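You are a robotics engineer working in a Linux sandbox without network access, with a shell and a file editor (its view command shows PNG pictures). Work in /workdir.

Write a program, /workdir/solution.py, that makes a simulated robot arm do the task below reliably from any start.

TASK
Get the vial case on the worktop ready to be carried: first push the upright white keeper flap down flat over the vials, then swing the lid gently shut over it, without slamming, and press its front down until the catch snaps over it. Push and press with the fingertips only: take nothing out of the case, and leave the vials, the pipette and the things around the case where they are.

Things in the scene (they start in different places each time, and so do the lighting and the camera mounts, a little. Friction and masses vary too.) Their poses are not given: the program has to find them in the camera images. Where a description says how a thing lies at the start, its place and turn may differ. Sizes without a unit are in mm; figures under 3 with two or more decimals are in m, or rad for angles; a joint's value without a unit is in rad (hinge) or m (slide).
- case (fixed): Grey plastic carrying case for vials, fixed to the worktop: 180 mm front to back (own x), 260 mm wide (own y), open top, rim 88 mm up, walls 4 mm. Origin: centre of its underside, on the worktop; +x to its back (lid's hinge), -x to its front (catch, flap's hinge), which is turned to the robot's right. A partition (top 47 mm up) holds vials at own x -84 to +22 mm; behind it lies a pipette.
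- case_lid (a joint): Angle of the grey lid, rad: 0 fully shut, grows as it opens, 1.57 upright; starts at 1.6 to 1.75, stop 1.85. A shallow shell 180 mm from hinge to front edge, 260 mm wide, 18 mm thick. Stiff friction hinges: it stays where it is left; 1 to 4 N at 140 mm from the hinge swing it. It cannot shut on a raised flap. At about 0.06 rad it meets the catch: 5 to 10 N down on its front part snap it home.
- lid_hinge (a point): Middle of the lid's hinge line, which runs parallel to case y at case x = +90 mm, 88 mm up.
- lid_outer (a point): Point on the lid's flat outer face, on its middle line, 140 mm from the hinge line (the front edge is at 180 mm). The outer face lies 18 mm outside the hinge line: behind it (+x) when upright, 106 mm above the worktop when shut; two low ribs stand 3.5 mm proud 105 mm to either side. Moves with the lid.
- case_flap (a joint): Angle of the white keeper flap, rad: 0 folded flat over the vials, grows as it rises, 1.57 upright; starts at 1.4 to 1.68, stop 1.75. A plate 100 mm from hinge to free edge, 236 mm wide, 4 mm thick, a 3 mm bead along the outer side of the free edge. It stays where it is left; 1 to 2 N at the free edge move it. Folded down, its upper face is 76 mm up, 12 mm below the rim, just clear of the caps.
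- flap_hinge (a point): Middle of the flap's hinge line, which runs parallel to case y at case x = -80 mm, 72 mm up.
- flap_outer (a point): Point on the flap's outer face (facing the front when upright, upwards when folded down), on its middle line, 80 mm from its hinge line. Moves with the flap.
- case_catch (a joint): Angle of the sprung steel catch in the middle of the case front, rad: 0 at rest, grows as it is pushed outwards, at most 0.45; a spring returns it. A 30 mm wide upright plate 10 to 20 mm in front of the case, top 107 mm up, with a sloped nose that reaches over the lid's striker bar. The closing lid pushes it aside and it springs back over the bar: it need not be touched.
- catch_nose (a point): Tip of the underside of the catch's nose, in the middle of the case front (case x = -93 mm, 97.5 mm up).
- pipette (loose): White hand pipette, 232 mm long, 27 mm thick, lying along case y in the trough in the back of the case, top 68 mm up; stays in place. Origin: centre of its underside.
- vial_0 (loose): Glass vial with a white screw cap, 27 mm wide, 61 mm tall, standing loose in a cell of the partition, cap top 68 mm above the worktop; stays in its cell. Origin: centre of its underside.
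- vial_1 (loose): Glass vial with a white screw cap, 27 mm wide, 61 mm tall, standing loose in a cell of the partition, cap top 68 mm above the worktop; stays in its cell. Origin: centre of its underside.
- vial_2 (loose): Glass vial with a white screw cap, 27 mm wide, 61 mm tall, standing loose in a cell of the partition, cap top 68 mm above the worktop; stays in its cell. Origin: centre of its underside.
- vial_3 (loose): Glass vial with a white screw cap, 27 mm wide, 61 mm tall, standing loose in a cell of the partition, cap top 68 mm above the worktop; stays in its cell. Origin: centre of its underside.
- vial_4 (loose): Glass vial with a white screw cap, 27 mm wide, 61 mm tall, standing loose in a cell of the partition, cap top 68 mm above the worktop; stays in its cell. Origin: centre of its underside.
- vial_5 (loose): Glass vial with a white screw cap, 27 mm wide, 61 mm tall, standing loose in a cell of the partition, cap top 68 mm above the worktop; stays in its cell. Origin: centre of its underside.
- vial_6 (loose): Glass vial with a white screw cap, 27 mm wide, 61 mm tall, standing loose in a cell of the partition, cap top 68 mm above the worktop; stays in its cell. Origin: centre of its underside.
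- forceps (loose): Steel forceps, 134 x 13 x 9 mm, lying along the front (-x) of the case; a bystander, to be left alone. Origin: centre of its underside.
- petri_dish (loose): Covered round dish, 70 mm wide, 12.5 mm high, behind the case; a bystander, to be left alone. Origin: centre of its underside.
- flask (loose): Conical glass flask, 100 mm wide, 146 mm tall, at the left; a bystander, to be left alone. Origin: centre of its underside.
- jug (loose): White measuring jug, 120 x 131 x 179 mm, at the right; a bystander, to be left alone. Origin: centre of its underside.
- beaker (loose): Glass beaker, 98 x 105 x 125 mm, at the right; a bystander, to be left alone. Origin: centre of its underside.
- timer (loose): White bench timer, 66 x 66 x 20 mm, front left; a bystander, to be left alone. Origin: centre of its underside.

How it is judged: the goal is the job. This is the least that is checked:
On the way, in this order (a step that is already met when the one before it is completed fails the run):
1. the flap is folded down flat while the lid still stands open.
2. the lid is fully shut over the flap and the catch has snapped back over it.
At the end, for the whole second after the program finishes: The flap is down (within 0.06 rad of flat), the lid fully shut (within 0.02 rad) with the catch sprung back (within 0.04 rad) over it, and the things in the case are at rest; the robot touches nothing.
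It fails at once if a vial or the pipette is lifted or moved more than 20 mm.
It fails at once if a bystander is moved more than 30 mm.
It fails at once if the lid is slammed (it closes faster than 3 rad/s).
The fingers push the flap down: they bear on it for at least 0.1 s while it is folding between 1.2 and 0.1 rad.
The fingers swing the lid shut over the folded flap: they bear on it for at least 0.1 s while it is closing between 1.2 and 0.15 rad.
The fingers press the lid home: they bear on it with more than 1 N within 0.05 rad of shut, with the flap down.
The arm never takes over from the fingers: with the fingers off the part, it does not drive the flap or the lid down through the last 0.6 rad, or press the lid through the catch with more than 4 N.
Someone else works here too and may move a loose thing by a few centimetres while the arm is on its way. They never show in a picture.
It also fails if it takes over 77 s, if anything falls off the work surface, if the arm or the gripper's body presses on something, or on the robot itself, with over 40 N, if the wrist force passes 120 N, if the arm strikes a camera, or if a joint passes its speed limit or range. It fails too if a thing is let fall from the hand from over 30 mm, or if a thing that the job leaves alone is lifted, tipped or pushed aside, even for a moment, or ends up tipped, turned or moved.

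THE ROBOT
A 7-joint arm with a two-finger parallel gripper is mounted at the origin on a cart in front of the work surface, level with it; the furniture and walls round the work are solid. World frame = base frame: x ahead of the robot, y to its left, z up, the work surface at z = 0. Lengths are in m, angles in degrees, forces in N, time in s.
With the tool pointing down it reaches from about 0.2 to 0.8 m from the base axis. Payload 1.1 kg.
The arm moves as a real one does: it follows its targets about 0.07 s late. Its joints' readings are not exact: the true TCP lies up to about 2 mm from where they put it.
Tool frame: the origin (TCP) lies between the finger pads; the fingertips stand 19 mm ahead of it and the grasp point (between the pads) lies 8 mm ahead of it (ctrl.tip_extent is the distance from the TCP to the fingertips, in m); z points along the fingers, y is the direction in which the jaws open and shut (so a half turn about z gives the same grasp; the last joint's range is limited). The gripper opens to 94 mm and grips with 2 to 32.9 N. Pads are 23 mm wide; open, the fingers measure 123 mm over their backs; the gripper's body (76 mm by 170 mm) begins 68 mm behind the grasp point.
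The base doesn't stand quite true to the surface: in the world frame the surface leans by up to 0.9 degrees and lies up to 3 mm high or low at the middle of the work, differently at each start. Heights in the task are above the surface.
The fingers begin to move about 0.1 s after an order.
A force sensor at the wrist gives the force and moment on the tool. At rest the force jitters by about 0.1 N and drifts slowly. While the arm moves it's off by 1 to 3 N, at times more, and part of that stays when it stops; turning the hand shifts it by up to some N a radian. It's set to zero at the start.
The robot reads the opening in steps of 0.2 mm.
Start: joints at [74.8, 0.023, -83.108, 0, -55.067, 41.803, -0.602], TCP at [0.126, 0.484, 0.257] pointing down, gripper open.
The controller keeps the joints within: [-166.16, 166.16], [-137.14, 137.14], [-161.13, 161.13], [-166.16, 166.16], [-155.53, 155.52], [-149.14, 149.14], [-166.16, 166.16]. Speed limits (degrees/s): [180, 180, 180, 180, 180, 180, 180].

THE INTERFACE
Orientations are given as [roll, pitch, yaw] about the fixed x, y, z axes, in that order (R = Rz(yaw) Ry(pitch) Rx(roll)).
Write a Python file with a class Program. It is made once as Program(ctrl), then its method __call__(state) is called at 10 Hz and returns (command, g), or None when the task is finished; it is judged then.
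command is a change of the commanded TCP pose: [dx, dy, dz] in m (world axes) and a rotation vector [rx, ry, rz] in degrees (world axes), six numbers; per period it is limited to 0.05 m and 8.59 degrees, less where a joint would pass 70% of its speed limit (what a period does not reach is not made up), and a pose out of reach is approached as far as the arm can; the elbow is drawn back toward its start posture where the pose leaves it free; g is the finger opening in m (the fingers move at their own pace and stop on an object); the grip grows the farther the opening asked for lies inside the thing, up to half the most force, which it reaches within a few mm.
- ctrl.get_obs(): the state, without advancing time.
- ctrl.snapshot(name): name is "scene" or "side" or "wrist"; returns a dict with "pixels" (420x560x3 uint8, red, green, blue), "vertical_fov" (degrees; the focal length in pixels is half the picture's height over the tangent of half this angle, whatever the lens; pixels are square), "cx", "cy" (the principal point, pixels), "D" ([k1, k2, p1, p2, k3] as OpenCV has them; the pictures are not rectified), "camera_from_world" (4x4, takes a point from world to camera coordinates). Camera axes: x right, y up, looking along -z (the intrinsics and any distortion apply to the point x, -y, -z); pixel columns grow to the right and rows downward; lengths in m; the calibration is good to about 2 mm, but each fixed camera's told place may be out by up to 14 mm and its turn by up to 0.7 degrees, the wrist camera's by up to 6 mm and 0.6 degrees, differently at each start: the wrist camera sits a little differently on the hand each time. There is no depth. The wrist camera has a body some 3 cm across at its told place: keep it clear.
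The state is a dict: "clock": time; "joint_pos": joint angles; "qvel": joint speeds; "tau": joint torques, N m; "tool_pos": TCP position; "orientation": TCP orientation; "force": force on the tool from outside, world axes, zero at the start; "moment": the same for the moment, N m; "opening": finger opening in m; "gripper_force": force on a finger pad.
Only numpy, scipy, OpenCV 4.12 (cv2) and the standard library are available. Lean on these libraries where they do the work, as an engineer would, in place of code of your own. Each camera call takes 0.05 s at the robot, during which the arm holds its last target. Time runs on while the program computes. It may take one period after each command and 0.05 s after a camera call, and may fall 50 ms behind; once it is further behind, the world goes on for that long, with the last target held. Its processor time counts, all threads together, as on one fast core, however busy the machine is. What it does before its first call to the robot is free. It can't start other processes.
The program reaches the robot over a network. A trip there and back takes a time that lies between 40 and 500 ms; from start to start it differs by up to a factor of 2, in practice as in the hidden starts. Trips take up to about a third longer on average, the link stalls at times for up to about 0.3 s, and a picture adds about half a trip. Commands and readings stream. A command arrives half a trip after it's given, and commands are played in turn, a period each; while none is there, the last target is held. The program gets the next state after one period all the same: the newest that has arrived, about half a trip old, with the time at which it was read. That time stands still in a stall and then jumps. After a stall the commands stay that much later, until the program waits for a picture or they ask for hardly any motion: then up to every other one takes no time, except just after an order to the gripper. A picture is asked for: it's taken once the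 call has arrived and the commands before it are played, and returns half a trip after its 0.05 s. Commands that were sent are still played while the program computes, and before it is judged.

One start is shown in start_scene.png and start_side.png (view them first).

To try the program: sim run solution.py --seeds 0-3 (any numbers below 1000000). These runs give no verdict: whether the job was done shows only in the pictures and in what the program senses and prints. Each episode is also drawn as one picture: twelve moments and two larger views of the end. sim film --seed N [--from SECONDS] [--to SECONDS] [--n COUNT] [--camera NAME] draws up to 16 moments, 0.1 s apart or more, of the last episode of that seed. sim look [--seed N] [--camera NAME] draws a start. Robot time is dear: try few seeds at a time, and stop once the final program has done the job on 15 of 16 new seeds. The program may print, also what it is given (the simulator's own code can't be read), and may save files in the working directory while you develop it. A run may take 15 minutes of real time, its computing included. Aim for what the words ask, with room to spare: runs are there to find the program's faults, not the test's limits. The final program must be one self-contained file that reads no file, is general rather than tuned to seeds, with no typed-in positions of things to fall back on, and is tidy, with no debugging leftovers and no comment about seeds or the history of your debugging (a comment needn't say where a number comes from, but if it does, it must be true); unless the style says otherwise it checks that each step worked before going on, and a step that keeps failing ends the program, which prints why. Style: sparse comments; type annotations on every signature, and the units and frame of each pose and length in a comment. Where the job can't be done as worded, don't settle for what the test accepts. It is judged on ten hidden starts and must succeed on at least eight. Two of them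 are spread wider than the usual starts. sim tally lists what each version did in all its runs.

View /workdir/start_scene.png

View /workdir/start_side.png

```bash
cd /workdir; ls -la; sim --help; sim run --help; sim look --help; sim film --help; nproc; python3 -c "import matplotlib; print(matplotlib.__version__)"
```

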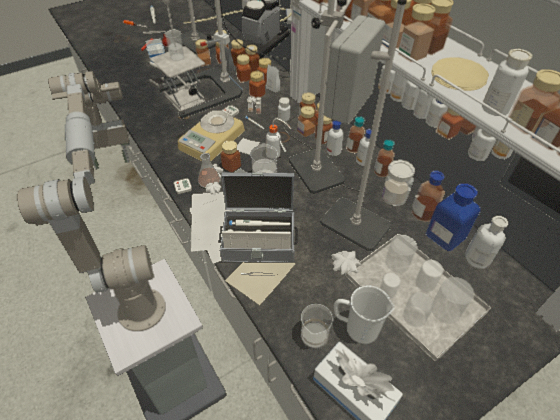

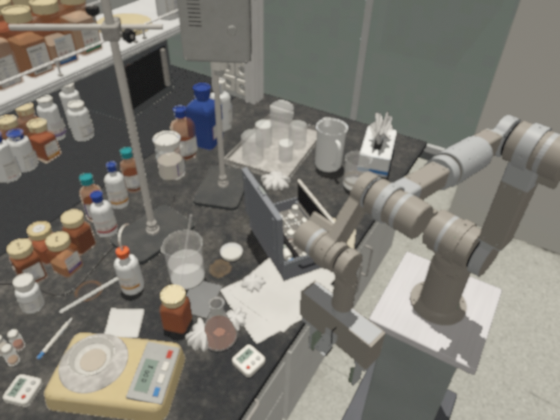

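```text
total 712
drwxr-xr-x  3 agent agent   4096 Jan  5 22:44 .
drwxr-xr-x 23 root  root    4096 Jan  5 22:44 ..
drwxr-xr-x  2 agent agent   4096 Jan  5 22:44 pics
-rw-r--r--  1 agent agent 428066 Jan  1  1970 start_scene.png
-rw-r--r--  1 agent agent 284215 Jan  1  1970 start_side.png
usage: sim [-h] {run,look,film,tally} ...

positional arguments:
  {run,look,film,tally}

options:
  -h, --help            show this help message and exit
usage: sim run [-h] [--seeds SEEDS] [--film] program

positional arguments:
  program

options:
  -h, --help     show this help message and exit
  --seeds SEEDS
  --film
usage: sim look [-h] [--seed SEED] [--camera CAMERA]

options:
  -h, --help       show this help message and exit
  --seed SEED
  --camera CAMERA
usage: sim film [-h] [--seed SEED] [--from START] [--to STOP] [--n N]
                [--camera CAMERA]

options:
  -h, --help       show this help message and exit
  --seed SEED
  --from START
  --to STOP
  --n N
  --camera CAMERA
4
Traceback (most recent call last):
  File "<string>", line 1, in <module>
    import matplotlib; print(matplotlib.__version__)
    ^^^^^^^^^^^^^^^^^
ModuleNotFoundError: No module named 'matplotlib'
```

```bash
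cd /workdir; for s in 0 1 2 3; do sim look --seed $s; done; sim look --seed 0 --camera wrist; ls pics; python3 -c "import cv2,scipy;print(cv2.__version__,scipy.__version__)"
```

```text
picture: /workdir/pics/look_1.png
picture: /workdir/pics/look_2.png
picture: /workdir/pics/look_3.png
picture: /workdir/pics/look_4.png
picture: /workdir/pics/look_5.png
look_1.png
look_2.png
look_3.png
look_4.png
look_5.png
4.12.0 1.16.1
```

```bash
cd /workdir; python3 -c "
import cv2,numpy as np
I=[cv2.imread(f'pics/look_{i}.png') for i in range(1,6)]
print([i.shape for i in I])
cv2.imwrite('m.png',np.vstack([np.hstack(I[:2]),np.hstack(I[2:4])]))"
```

View /workdir/m.png

View /workdir/pics/look_5.png

```text
[(420, 560, 3), (420, 560, 3), (420, 560, 3), (420, 560, 3), (420, 560, 3)]
```

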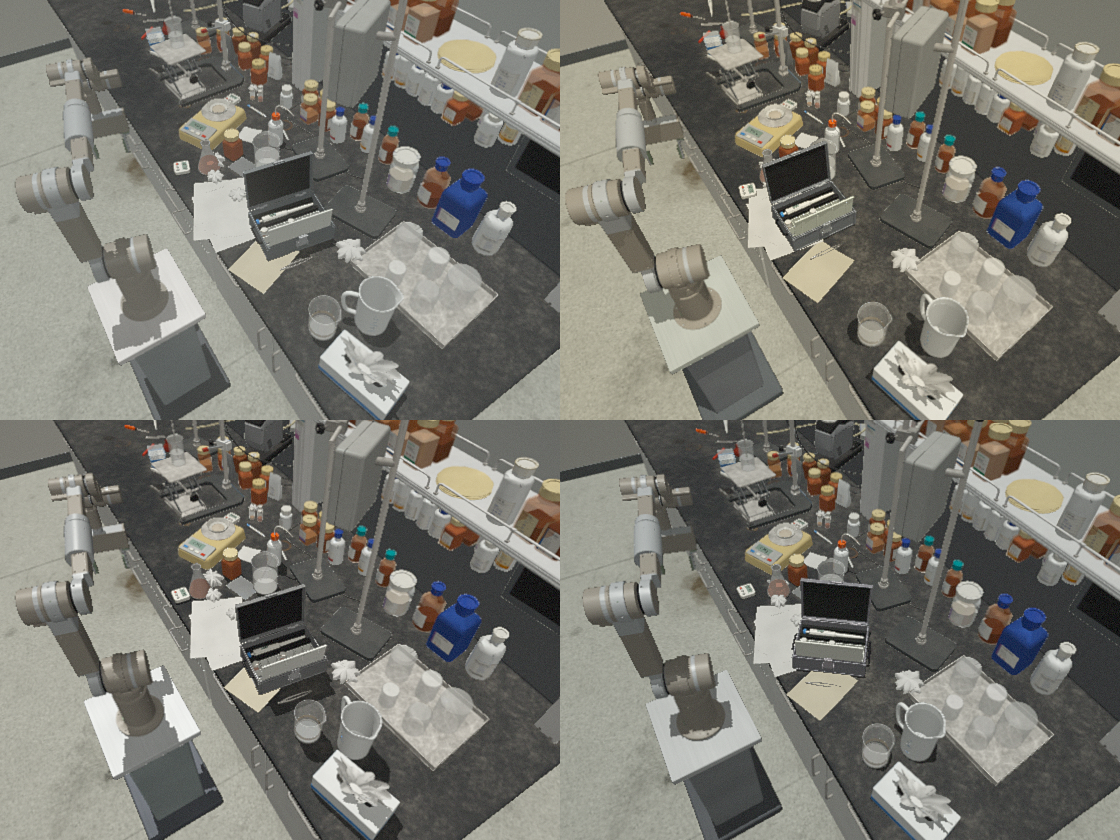

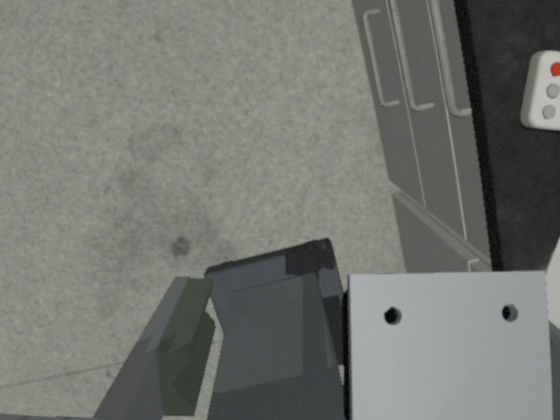

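```bash
cd /workdir; mkdir -p data; cat > probe0.py <<'E'
import numpy as np, pickle, time, os
class Program:
    def __init__(s, ctrl):
        s.c=ctrl
    def __call__(s, st):
        d={n:s.c.snapshot(n) for n in ('scene','side','wrist')}
        d['state']=st
        np.set_printoptions(precision=4,suppress=True)
        print(st, s.c.tip_extent, s.c.get_obs()['clock'])
        for n in ('scene','side','wrist'):
            print(n,{k:v for k,v in d[n].items() if k not in('pixels','camera_from_world')}); print(np.linalg.inv(d[n]['camera_from_world']))
        pickle.dump(d,open('/workdir/data/p0_%d.pkl'%(int(d['scene']['pixels'].sum())%100000),'wb'))
        print(int(d['scene']['pixels'].sum())%100000)
        return None
E
time sim run probe0.py --seeds 0-3; ls data pics
```

```text
seed 0: ran (1.91 s)
  peaks (forces smoothed over 0.04 s; joint_speed as a share of its limit): {'wrist_N': 0.02, 'joint_speed': 0.0}
  printed:
    {'clock': 0.0, 'joint_pos': array([ 74.799 ,   0.056 , -83.1648,   0.0055, -55.0796,  41.8011,
            -0.6003]), 'qvel': array([-0.1353, -0.0546, -0.1286, -0.0076,  0.0633,  0.1903, -0.008 ]), 'tau': array([ -0.0307, -20.5673,  20.5593,  -0.441 ,   1.3299,   0.0092,
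             0.008 ]), 'tool_pos': array([0.1259, 0.4835, 0.2567]), 'orientation': array([ 179.9935,   -0.1014, -104.6   ]), 'force': array([0., 0., 0.]), 'moment': array([-0.0025, -0.0016, -0.0038]), 'gripper_force': 0.0, 'opening': 0.09405} 0.019 0.55
    scene {'vertical_fov': 50.62959242657979, 'cx': 272.5740887509251, 'cy': 206.46982718636153, 'D': array([0.0284, 0.    , 0.    , 0.    , 0.    ])}
    [[ 0.8413  0.425  -0.334  -0.0108]
     [-0.5395  0.6223 -0.5672 -0.8904]
     [-0.0332  0.6573  0.7529  1.3473]
     [ 0.      0.      0.      1.    ]]
    side {'vertical_fov': 47.295747038601014, 'cx': 274.8697787016737, 'cy': 203.08503679507683, 'D': array([0.0506, 0.    , 0.    , 0.    , 0.    ])}
    [[-0.8745  0.3046 -0.3774 -0.0633]
     [-0.4848 -0.568   0.6651  1.0404]
     [-0.0118  0.7646  0.6444  1.1411]
     [ 0.      0.      0.      1.    ]]
    wrist {'vertical_fov': 52.22737056092934, 'cx': 277.0147141243829, 'cy': 216.1644674579586, 'D': array([-0.094,  0.   ,  0.   ,  0.   ,  0.   ])}
    [[ 0.9679  0.2415  0.0696  0.1253]
     [-0.2513  0.9305  0.2665  0.5591]
     [-0.0004 -0.2754  0.9613  0.3896]
     [ 0.      0.      0.      1.    ]]
    52306
seed 1: ran (1.93 s)
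  peaks (forces smoothed over 0.04 s; joint_speed as a share of its limit): {'wrist_N': 0.02, 'joint_speed': 0.0}
  printed:
    {'clock': 0.0, 'joint_pos': array([ 74.8003,   0.0563, -83.1664,   0.005 , -55.0795,  41.8037,
            -0.602 ]), 'qvel': array([-0.1065, -0.005 ,  0.181 ,  0.1082,  0.0306,  0.0964,  0.0629]), 'tau': array([ -0.2094, -20.233 ,  15.8101,  -0.46  ,   1.3715,  -0.0094,
             0.0079]), 'tool_pos': array([0.1259, 0.4835, 0.2567]), 'orientation': array([ 179.9939,   -0.1059, -104.5971]), 'force': array([0., 0., 0.]), 'moment': array([ 0.0038, -0.0086,  0.0025]), 'gripper_force': 0.0, 'opening': 0.09405} 0.019 0.575
    scene {'vertical_fov': 50.62959242657979, 'cx': 272.5740887509251, 'cy': 206.46982718636153, 'D': array([0.0284, 0.    , 0.    , 0.    , 0.    ])}
    [[ 0.8482  0.4086 -0.3371  0.0252]
     [-0.5295  0.6382 -0.5588 -0.8573]
     [-0.0132  0.6525  0.7577  1.3541]
     [ 0.      0.      0.      1.    ]]
    side {'vertical_fov': 47.295747038601014, 'cx': 274.8697787016737, 'cy': 203.08503679507683, 'D': array([0.0506, 0.    , 0.    , 0.    , 0.    ])}
    [[-0.8834  0.3105 -0.351  -0.0314]
     [-0.4686 -0.5708  0.6743  1.055 ]
     [ 0.0091  0.7601  0.6497  1.16  ]
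     [ 0.      0.      0.      1.    ]]
    wrist {'vertical_fov': 52.22737056092934, 'cx': 277.0147141243829, 'cy': 216.1644674579586, 'D': array([-0.094,  0.   ,  0.   ,  0.   ,  0.   ])}
    [[ 0.9679  0.2414  0.0696  0.1253]
     [-0.2513  0.9305  0.2665  0.5591]
     [-0.0004 -0.2754  0.9613  0.3896]
     [ 0.      0.      0.      1.    ]]
    36093
seed 2: ran (2.15 s)
  peaks (forces smoothed over 0.04 s; joint_speed as a share of its limit): {'wrist_N': 0.02, 'joint_speed': 0.0}
  printed:
    {'clock': 0.0, 'joint_pos': array([ 74.8009,   0.0569, -83.1654,   0.0053, -55.0804,  41.8038,
            -0.6014]), 'qvel': array([ 0.0766,  0.0366,  0.0728, -0.1232,  0.0795,  0.0489,  0.0213]), 'tau': array([  0.0126, -20.6403,  20.5488,  -0.434 ,   1.3243,   0.014 ,
            -0.0014]), 'tool_pos': array([0.1259, 0.4835, 0.2567]), 'orientation': array([ 179.9936,   -0.1065, -104.5971]), 'force': array([0., 0., 0.]), 'moment': array([ 0.0009,  0.0049, -0.0027]), 'gripper_force': 0.0, 'opening': 0.09405} 0.019 0.775
    scene {'vertical_fov': 50.62959242657979, 'cx': 272.5740887509251, 'cy': 206.46982718636153, 'D': array([0.0284, 0.    , 0.    , 0.    , 0.    ])}
    [[ 0.8529  0.3936 -0.343  -0.022 ]
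     [-0.5221  0.6381 -0.5659 -0.887 ]
     [-0.0039  0.6617  0.7498  1.3413]
     [ 0.      0.      0.      1.    ]]
    side {'vertical_fov': 47.295747038601014, 'cx': 274.8697787016737, 'cy': 203.08503679507683, 'D': array([0.0506, 0.    , 0.    , 0.    , 0.    ])}
    [[-0.871   0.297  -0.3913 -0.0416]
     [-0.4901 -0.5799  0.6508  1.0419]
     [-0.0336  0.7586  0.6507  1.1589]
     [ 0.      0.      0.      1.    ]]
    wrist {'vertical_fov': 52.22737056092934, 'cx': 277.0147141243829, 'cy': 216.1644674579586, 'D': array([-0.094,  0.   ,  0.   ,  0.   ,  0.   ])}
    [[ 0.9679  0.2415  0.0696  0.1253]
     [-0.2513  0.9305  0.2665  0.5591]
     [-0.0004 -0.2754  0.9613  0.3896]
     [ 0.      0.      0.      1.    ]]
    36822
seed 3: ran (1.85 s)
  peaks (forces smoothed over 0.04 s; joint_speed as a share of its limit): {'wrist_N': 0.01, 'joint_speed': 0.0}
  printed:
    {'clock': 0.0, 'joint_pos': array([ 74.7995,   0.0567, -83.1662,   0.0047, -55.0783,  41.8028,
            -0.6011]), 'qvel': array([ 0.0065,  0.0632,  0.0106, -0.0675, -0.0566, -0.0799,  0.0042]), 'tau': array([  0.2266, -20.5642,  20.5532,  -0.3985,   1.3308,   0.0116,
             0.0095]), 'tool_pos': array([0.1259, 0.4835, 0.2567]), 'orientation': array([ 179.9942,   -0.104 , -104.5988]), 'force': array([0., 0., 0.]), 'moment': array([-0.0025, -0.0035, -0.0053]), 'gripper_force': 0.0, 'opening': 0.09405} 0.019 0.5
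    scene {'vertical_fov': 50.62959242657979, 'cx': 272.5740887509251, 'cy': 206.46982718636153, 'D': array([0.0284, 0.    , 0.    , 0.    , 0.    ])}
    [[ 0.8687  0.353  -0.3474 -0.0264]
     [-0.4943  0.6625 -0.5628 -0.8653]
     [ 0.0315  0.6606  0.75    1.3431]
     [ 0.      0.      0.      1.    ]]
    side {'vertical_fov': 47.295747038601014, 'cx': 274.8697787016737, 'cy': 203.08503679507683, 'D': array([0.0506, 0.    , 0.    , 0.    , 0.    ])}
    [[-0.8519  0.3402 -0.3981 -0.0812]
     [-0.5236 -0.5392  0.6596  1.0501]
     [ 0.0097  0.7704  0.6375  1.1415]
     [ 0.      0.      0.      1.    ]]
    wrist {'vertical_fov': 52.22737056092934, 'cx': 277.0147141243829, 'cy': 216.1644674579586, 'D': array([-0.094,  0.   ,  0.   ,  0.   ,  0.   ])}
    [[ 0.9679  0.2415  0.0696  0.1253]
     [-0.2513  0.9305  0.2665  0.5591]
     [-0.0004 -0.2754  0.9613  0.3896]
     [ 0.      0.      0.      1.    ]]
    30979
4 run
data:
p0_30979.pkl
p0_36093.pkl
p0_36822.pkl
p0_52306.pkl

pics:
look_1.png
look_2.png
look_3.png
look_4.png
look_5.png

real	0m7.339s
user	0m0.031s
sys	0m0.013s
```

```bash
cd /workdir; cat > u.py <<'E'
import numpy as np, cv2, pickle, glob
def proj(s,P):
    P=np.asarray(P,float); T=s['camera_from_world']; q=P@T[:3,:3].T+T[:3,3]
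    x=q[...,0]/-q[...,2]; y=q[...,1]/q[...,2]; f=210/np.tan(np.radians(s['vertical_fov'])/2)
    r=x*x+y*y; k=1+s['D'][0]*r
    return np.stack([s['cx']+f*x*k,s['cy']+f*y*k],-1)
def ortho(s,z,x0=0,x1=1.0,y0=-.5,y1=.5,res=.0015):
    X,Y=np.meshgrid(np.arange(x0,x1,res),np.arange(y1,y0,-res))
    uv=proj(s,np.stack([X,Y,X*0+z],-1)).astype('f4')
    I=cv2.remap(s['pixels'][...,::-1].copy(),uv[...,0],uv[...,1],cv2.INTER_CUBIC)
    for x in np.arange(x0,x1,.1):
        for y in np.arange(y0,y1,.1): cv2.circle(I,(int((x-x0)/res),int((y1-y)/res)),2,(0,0,255),-1)
    return I
E
python3 -c "
from u import *
D=[pickle.load(open(f'data/p0_{k}.pkl','rb')) for k in (52306,36093,36822,30979)]
cv2.imwrite('m.png',np.vstack([np.hstack([ortho(d['scene'],0),ortho(d['side'],0)]) for d in (D[0],D[3])]))
cv2.imwrite('m2.png',np.vstack([np.hstack([cv2.resize(d['scene']['pixels'][135:285,185:345,::-1],None,fx=4.5,fy=4.5,interpolation=cv2.INTER_CUBIC) for d in DD]) for DD in (D[:2],D[2:])]))
"
```

View /workdir/m.png

View /workdir/m2.png

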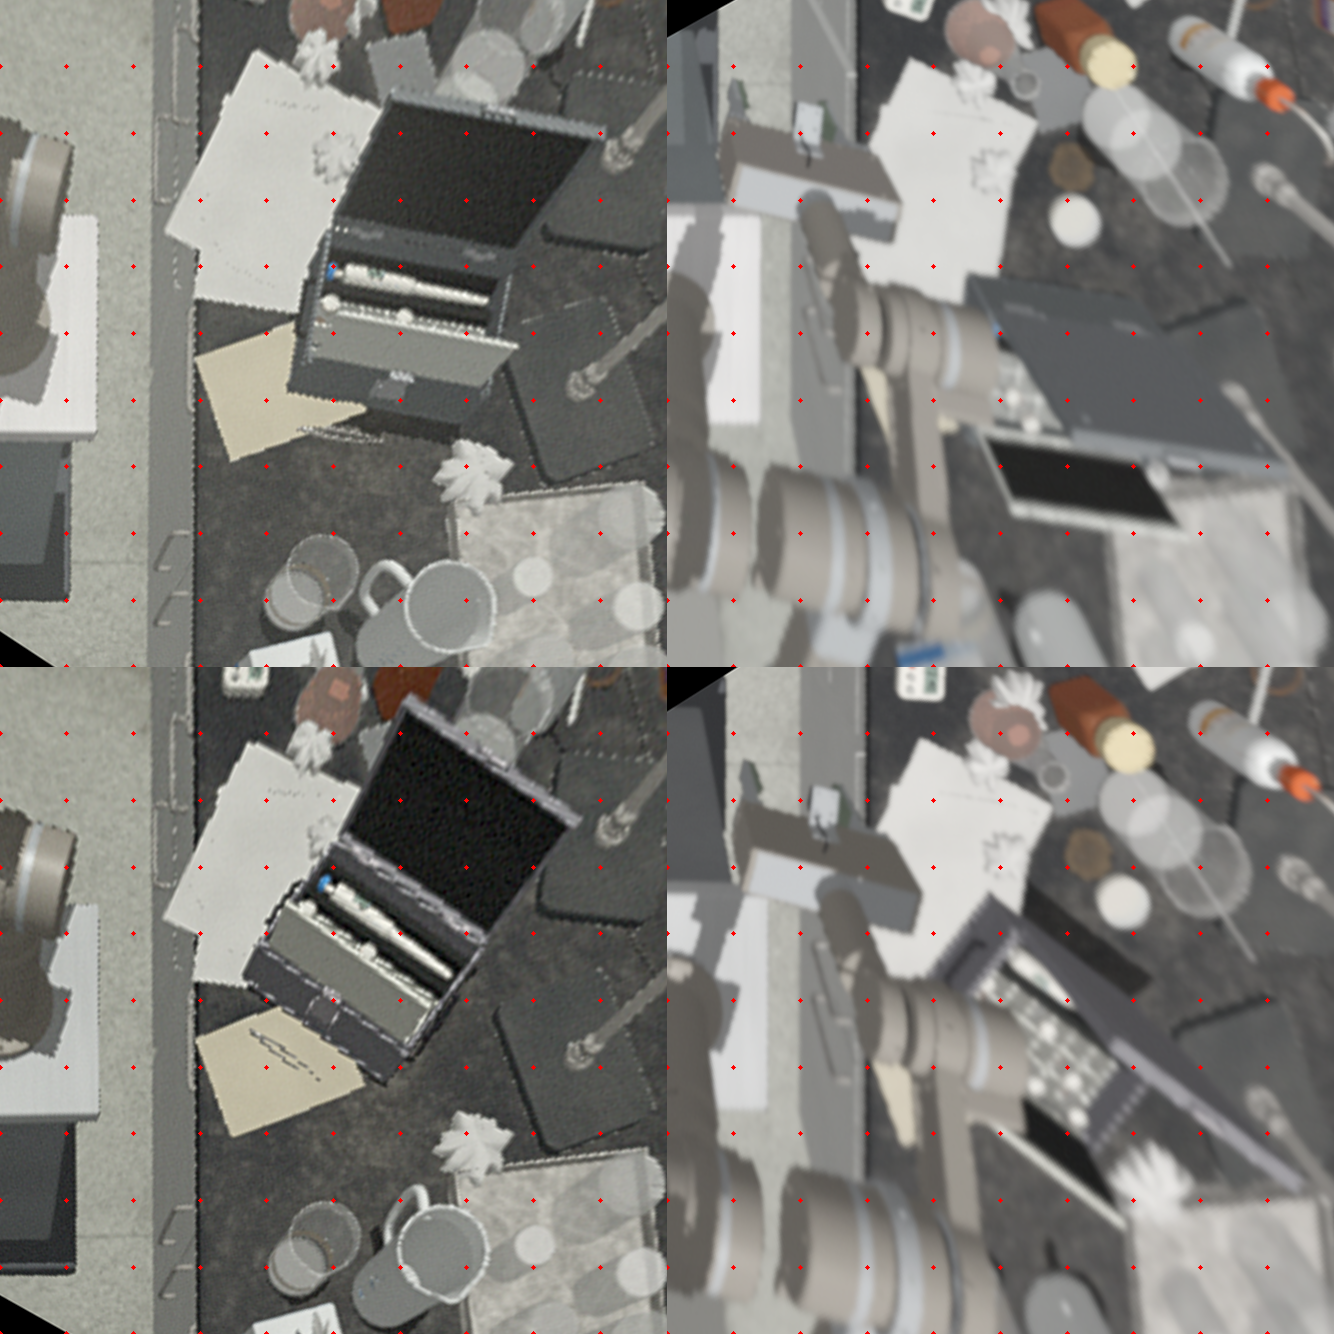

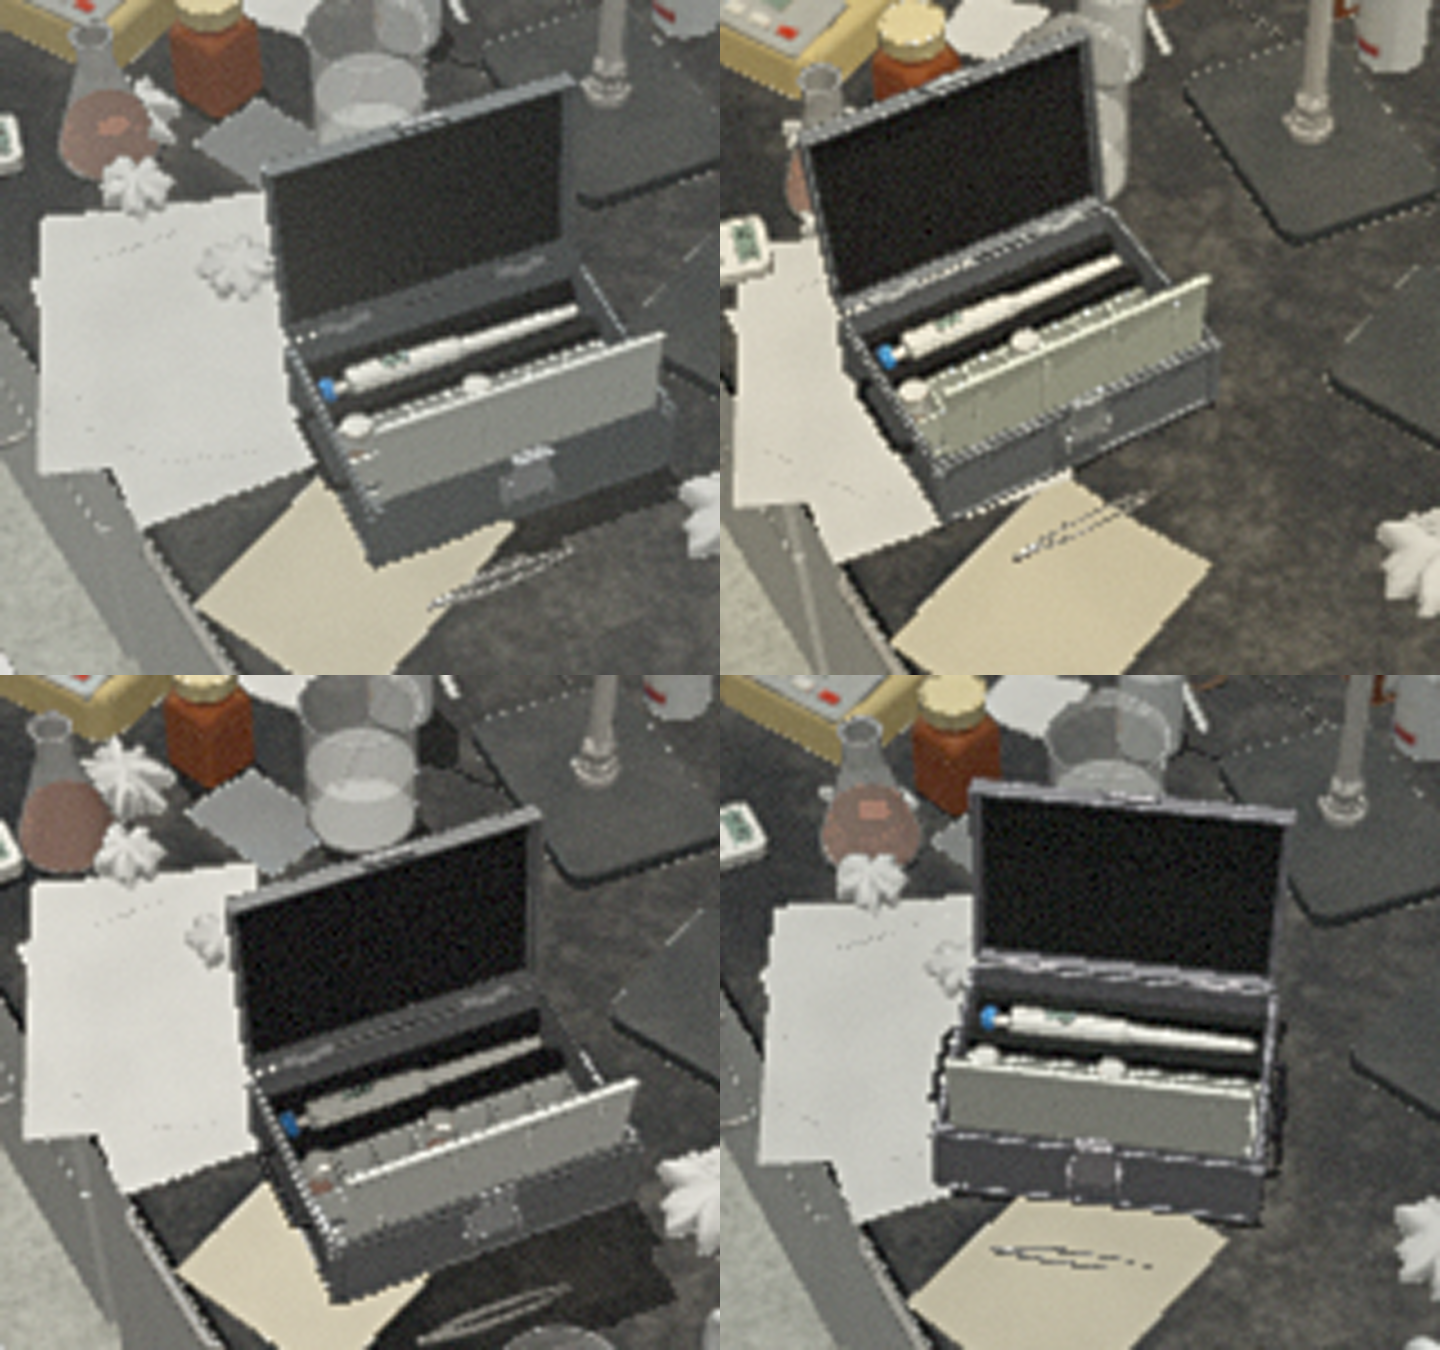

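```bash
cd /workdir; cat > coarse.py <<'E'
from u import *
import time
def lidp(r,y,h,a): return np.stack(np.broadcast_arrays(.09-r*np.cos(a)+h*np.sin(a),y,.088+r*np.sin(a)+h*np.cos(a)),-1)
def flapp(r,y,h,a): return np.stack(np.broadcast_arrays(-.08+r*np.cos(a)-h*np.sin(a),y,.072+r*np.sin(a)+h*np.cos(a)),-1)
def pts(x,y,z): return np.stack(np.broadcast_arrays(x,y,z),-1)
def template(a=1.67):
    y=np.linspace(-.1,.1,7); r=np.linspace(.025,.155,4)
    G=[(lidp(r[:,None],y*1.08,.004,a),0),(lidp(.18,y,.009,a),1),(lidp(r[:,None],np.array([-.132,.132]),0,a),.8),
       (pts(.086,y,.08),.7),(pts(.054,y,.06),1.6),(flapp(np.array([[.04],[.08]]),y,.004,1.54),1.6),(pts(-.09,y,np.array([[.025],[.06]])),.7)]
    return np.vstack([g.reshape(-1,3) for g,_ in G]),np.concatenate([np.full(g.size//3,v) for g,v in G])
def w(P,x,y,t): 
    c,s=np.cos(t),np.sin(t); return P@np.array([[c,s,0],[-s,c,0],[0,0,1]])+[x,y,0]
def coarse(s):
    g=cv2.GaussianBlur(np.log(cv2.cvtColor(s['pixels'],cv2.COLOR_RGB2GRAY).astype('f4')+15),(0,0),1.2)
    P,v=template(); v=v-v.mean(); v/=np.linalg.norm(v)
    X,Y=np.meshgrid(np.arange(.3,.8,.01),np.arange(-.3,.3,.01)); C=np.stack([X.ravel(),Y.ravel(),0*X.ravel()],-1)
    R=[]
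    for t in np.radians(np.arange(15,150,5)):
        uv=proj(s,w(P,0,0,t)+C[:,None]).astype('f4'); I=cv2.remap(g,uv[...,0],uv[...,1],1)
        I-=I.mean(1,keepdims=True); sc=I@v/np.linalg.norm(I,axis=1)
        R.append(np.c_[sc,C[:,:2],np.full(len(C),t)])
    R=np.vstack(R); b=R[R[:,0].argmax()]; far=(np.linalg.norm(R[:,1:3]-b[1:3],axis=1)>.06)|(abs(R[:,3]-b[3])>.3)
    return b,R[far,0].max()
if __name__=='__main__':
  for k in (52306,36093,36822,30979):
    d=pickle.load(open(f'data/p0_{k}.pkl','rb')); t=time.time(); print(coarse(d['scene']),time.time()-t)
  cv2.imwrite('m.png',np.hstack([cv2.resize(d['side']['pixels'][260:400,280:420,::-1],None,fx=5,fy=5,interpolation=cv2.INTER_CUBIC),cv2.resize(d['scene']['pixels'][40:180,30:170,::-1],None,fx=5,fy=5,interpolation=cv2.INTER_CUBIC)]))
E
python3 coarse.py
cat > probe1.py <<'E'
import sys; sys.path.insert(0,'/workdir')
E
cat u.py > probe1.py; sed -n '2,/^if __name__/p' coarse.py | head -n -1 >> probe1.py; cat >> probe1.py <<'E'
from scipy.spatial.transform import Rotation as Ro
class Program:
    def __init__(s, ctrl):
        s.c=ctrl; s.g=None; s.log=[]; s.shots=[]; s.op=0.094
    def __call__(s, st):
        s.st=st; s.log.append(st)
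        if s.g is None:
            s.p=np.array(st['tool_pos']); s.R=Ro.from_euler('xyz',st['orientation'],degrees=True); s.g=s.run()
        return next(s.g,None)
    def move(s,p,R,T):
        n=int(T*10); rv=(R*s.R.inv()).as_rotvec(degrees=True); d=np.r_[p-s.p,rv]
        for k in np.diff((1-np.cos(np.linspace(0,np.pi,n+1)))/2): yield d*k,s.op
        s.p=np.array(p); s.R=R
    def shot(s):
        for i in range(4): yield np.zeros(6),s.op
        d={n:s.c.snapshot(n) for n in ('scene','side','wrist')}; d['state']=s.c.get_obs(); s.shots.append(d)
        print(d['state']['clock'],d['state']['joint_pos'].round(0),(d['state']['tool_pos']-s.p).round(4),d['state']['force'].round(1))
    def run(s):
        sc=s.c.snapshot('scene'); b,_=coarse(sc); print(b); c=b[1:]
        ori=lambda t: Ro.from_euler('xyz',[np.pi,np.radians(t),c[2]])
        s.op=0
        yield from s.move(s.p+[0,0,.15],s.R,1.2)
        yield from s.move(np.array([.38,.25,.41]),Ro.from_euler('xyz',[180,0,160],degrees=True),2)
        yield from s.shot()
        for P,t in (([-.06,0,.40],0),([-.1,0,.36],-15),([-.15,0,.3],-25),([.15,0,.33],25),([-.03,0,.33],0)):
            yield from s.move(w(np.array([P[0],P[1],P[2]]),*c),ori(t),2.5)
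            yield from s.shot()
        pickle.dump((sc,c,s.shots,s.log),open('/workdir/data/p1_%d.pkl'%(int(sc['pixels'].sum())%100000),'wb'))
E
```

View /workdir/m.png

```text
(array([ 0.96289634,  0.58      , -0.03      ,  1.3962634 ]), np.float64(0.7862303106387408)) 0.5430753231048584
(array([0.9194573 , 0.53      , 0.11      , 1.57079633]), np.float64(0.7150904102632071)) 0.5217742919921875
(array([ 0.93641726,  0.52      , -0.06      ,  1.3962634 ]), np.float64(0.7475163281575369)) 0.5256810188293457
(array([0.93644178, 0.52      , 0.02      , 0.95993109]), np.float64(0.7602271161700316)) 0.5524523258209229
```

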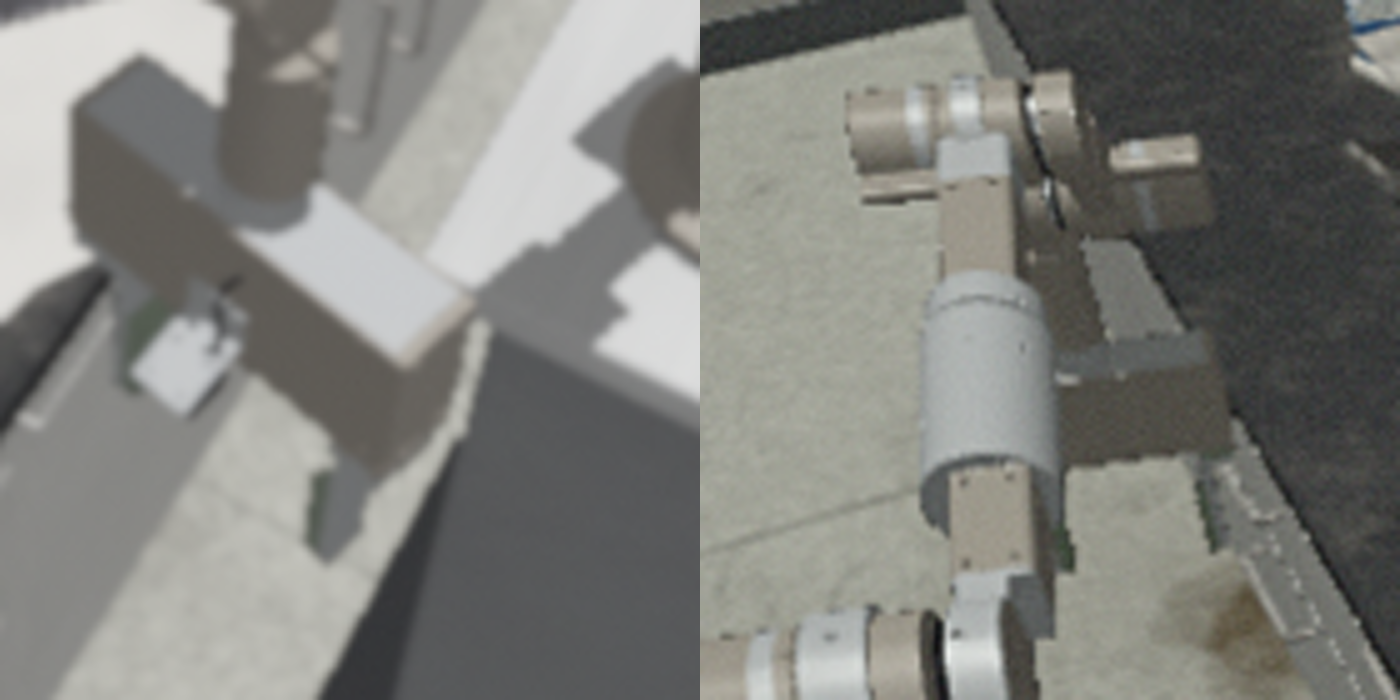

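```bash
cd /workdir; python3 - <<'E'
s=open('probe1.py').read()
s=s.replace("ori=lambda t: Ro.from_euler('xyz',[np.pi,np.radians(t),c[2]])","ori=lambda t: Ro.from_euler('xyz',[np.pi,np.radians(-t),c[2]+np.pi])")
s=s.replace("""        yield from s.move(np.array([.38,.25,.41]),Ro.from_euler('xyz',[180,0,160],degrees=True),2)
        yield from s.shot()
""","")
s=s.replace("(([-.06,0,.40],0),([-.1,0,.36],-15),([-.15,0,.3],-25),([.15,0,.33],25),([-.03,0,.33],0))","(([.15,0,.34],20),([.02,0,.38],0),([-.12,0,.35],-25),([-.16,0,.26],-35))")
open('probe1.py','w').write(s)
E
sim run probe1.py --seeds 0-2; ls data pics
python3 -c "
from u import *
D=[pickle.load(open(f,'rb')) for f in sorted(glob.glob('data/p1_*'))]
cv2.imwrite('m.png',np.hstack([np.vstack([s['wrist']['pixels'][...,::-1] for s in d[2]]) for d in D]))"
```

View /workdir/m.png

```text
seed 0: ran (17.03 s, 0.37 s of it while the program computed)
  peaks (forces smoothed over 0.04 s; joint_speed as a share of its limit): {'wrist_N': 0.66, 'joint_speed': 0.25}
  printed:
    [ 0.96289634  0.58       -0.03        1.3962634 ]
    5.2167 [ 21.  28. -46. -19. -48.  68. -66.] [0.0005 0.0001 0.0011] [-0.5 -0.1 -0.6]
    8.6917 [ -2.  15. -54.   0. -50.  61. -82.] [0.0001 0.0002 0.0008] [ 0.   0.4 -0.1]
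    12.1917 [ -31.   17.  -58.   25.  -51.   61. -103.] [-0.0001  0.0003  0.001 ] [-0.3  0.1  0.1]
    15.6917 [ -39.   22.  -65.   32.  -51.   57. -113.] [0.0001 0.0004 0.0007] [-0.2 -0.2  0.5]
seed 1: ran (17.24 s, 0.33 s of it while the program computed)
  peaks (forces smoothed over 0.04 s; joint_speed as a share of its limit): {'wrist_N': 0.62, 'joint_speed': 0.22}
  printed:
    [0.9194573  0.53       0.11       1.57079633]
    5.225 [ 36.  24. -50. -18. -50.  67. -61.] [0.0004 0.0005 0.0008] [-0.1  0.7  0. ]
    8.7917 [ 13.   9. -60.   0. -53.  58. -77.] [0.0001 0.0002 0.0007] [0.5 0.4 0.3]
    12.3333 [ -19.    8.  -68.   25.  -55.   55. -101.] [-0.0004  0.0004  0.0005] [ 0.5 -0.2 -0.3]
    15.8917 [ -28.   13.  -76.   32.  -55.   51. -113.] [0.0002 0.0004 0.0007] [ 0.   0.1 -0.7]
seed 2: ran (18.13 s, 0.36 s of it while the program computed)
  peaks (forces smoothed over 0.04 s; joint_speed as a share of its limit): {'wrist_N': 0.67, 'joint_speed': 0.25}
  printed:
    [ 0.93641726  0.52       -0.06        1.3962634 ]
    5.6083 [ 20.  16. -59. -19. -54.  61. -66.] [ 0.0003 -0.0001  0.001 ] [0.2 0.1 0.2]
    9.3333 [ -5.   5. -63.   0. -55.  56. -85.] [0.0001 0.0002 0.0007] [ 0.1 -0.4 -0.3]
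    13.0583 [ -37.   11.  -65.   25.  -56.   59. -108.] [-0.0001  0.0003  0.0008] [ 0.3 -0.3 -0.1]
    16.7667 [ -44.   18.  -70.   30.  -55.   56. -118.] [0.0004 0.0001 0.0007] [-0.   0.   0.1]
seed 0 drawn, picture: /workdir/pics/film_7_0.png
seed 1 drawn, picture: /workdir/pics/film_7_1.png
seed 2 drawn, picture: /workdir/pics/film_7_2.png
3 run
data:
p0_30979.pkl
p0_36093.pkl
p0_36822.pkl
p0_52306.pkl
p1_36093.pkl
p1_36822.pkl
p1_52306.pkl

pics:
film_7_0.png
film_7_1.png
film_7_2.png
look_1.png
look_2.png
look_3.png
look_4.png
look_5.png
```

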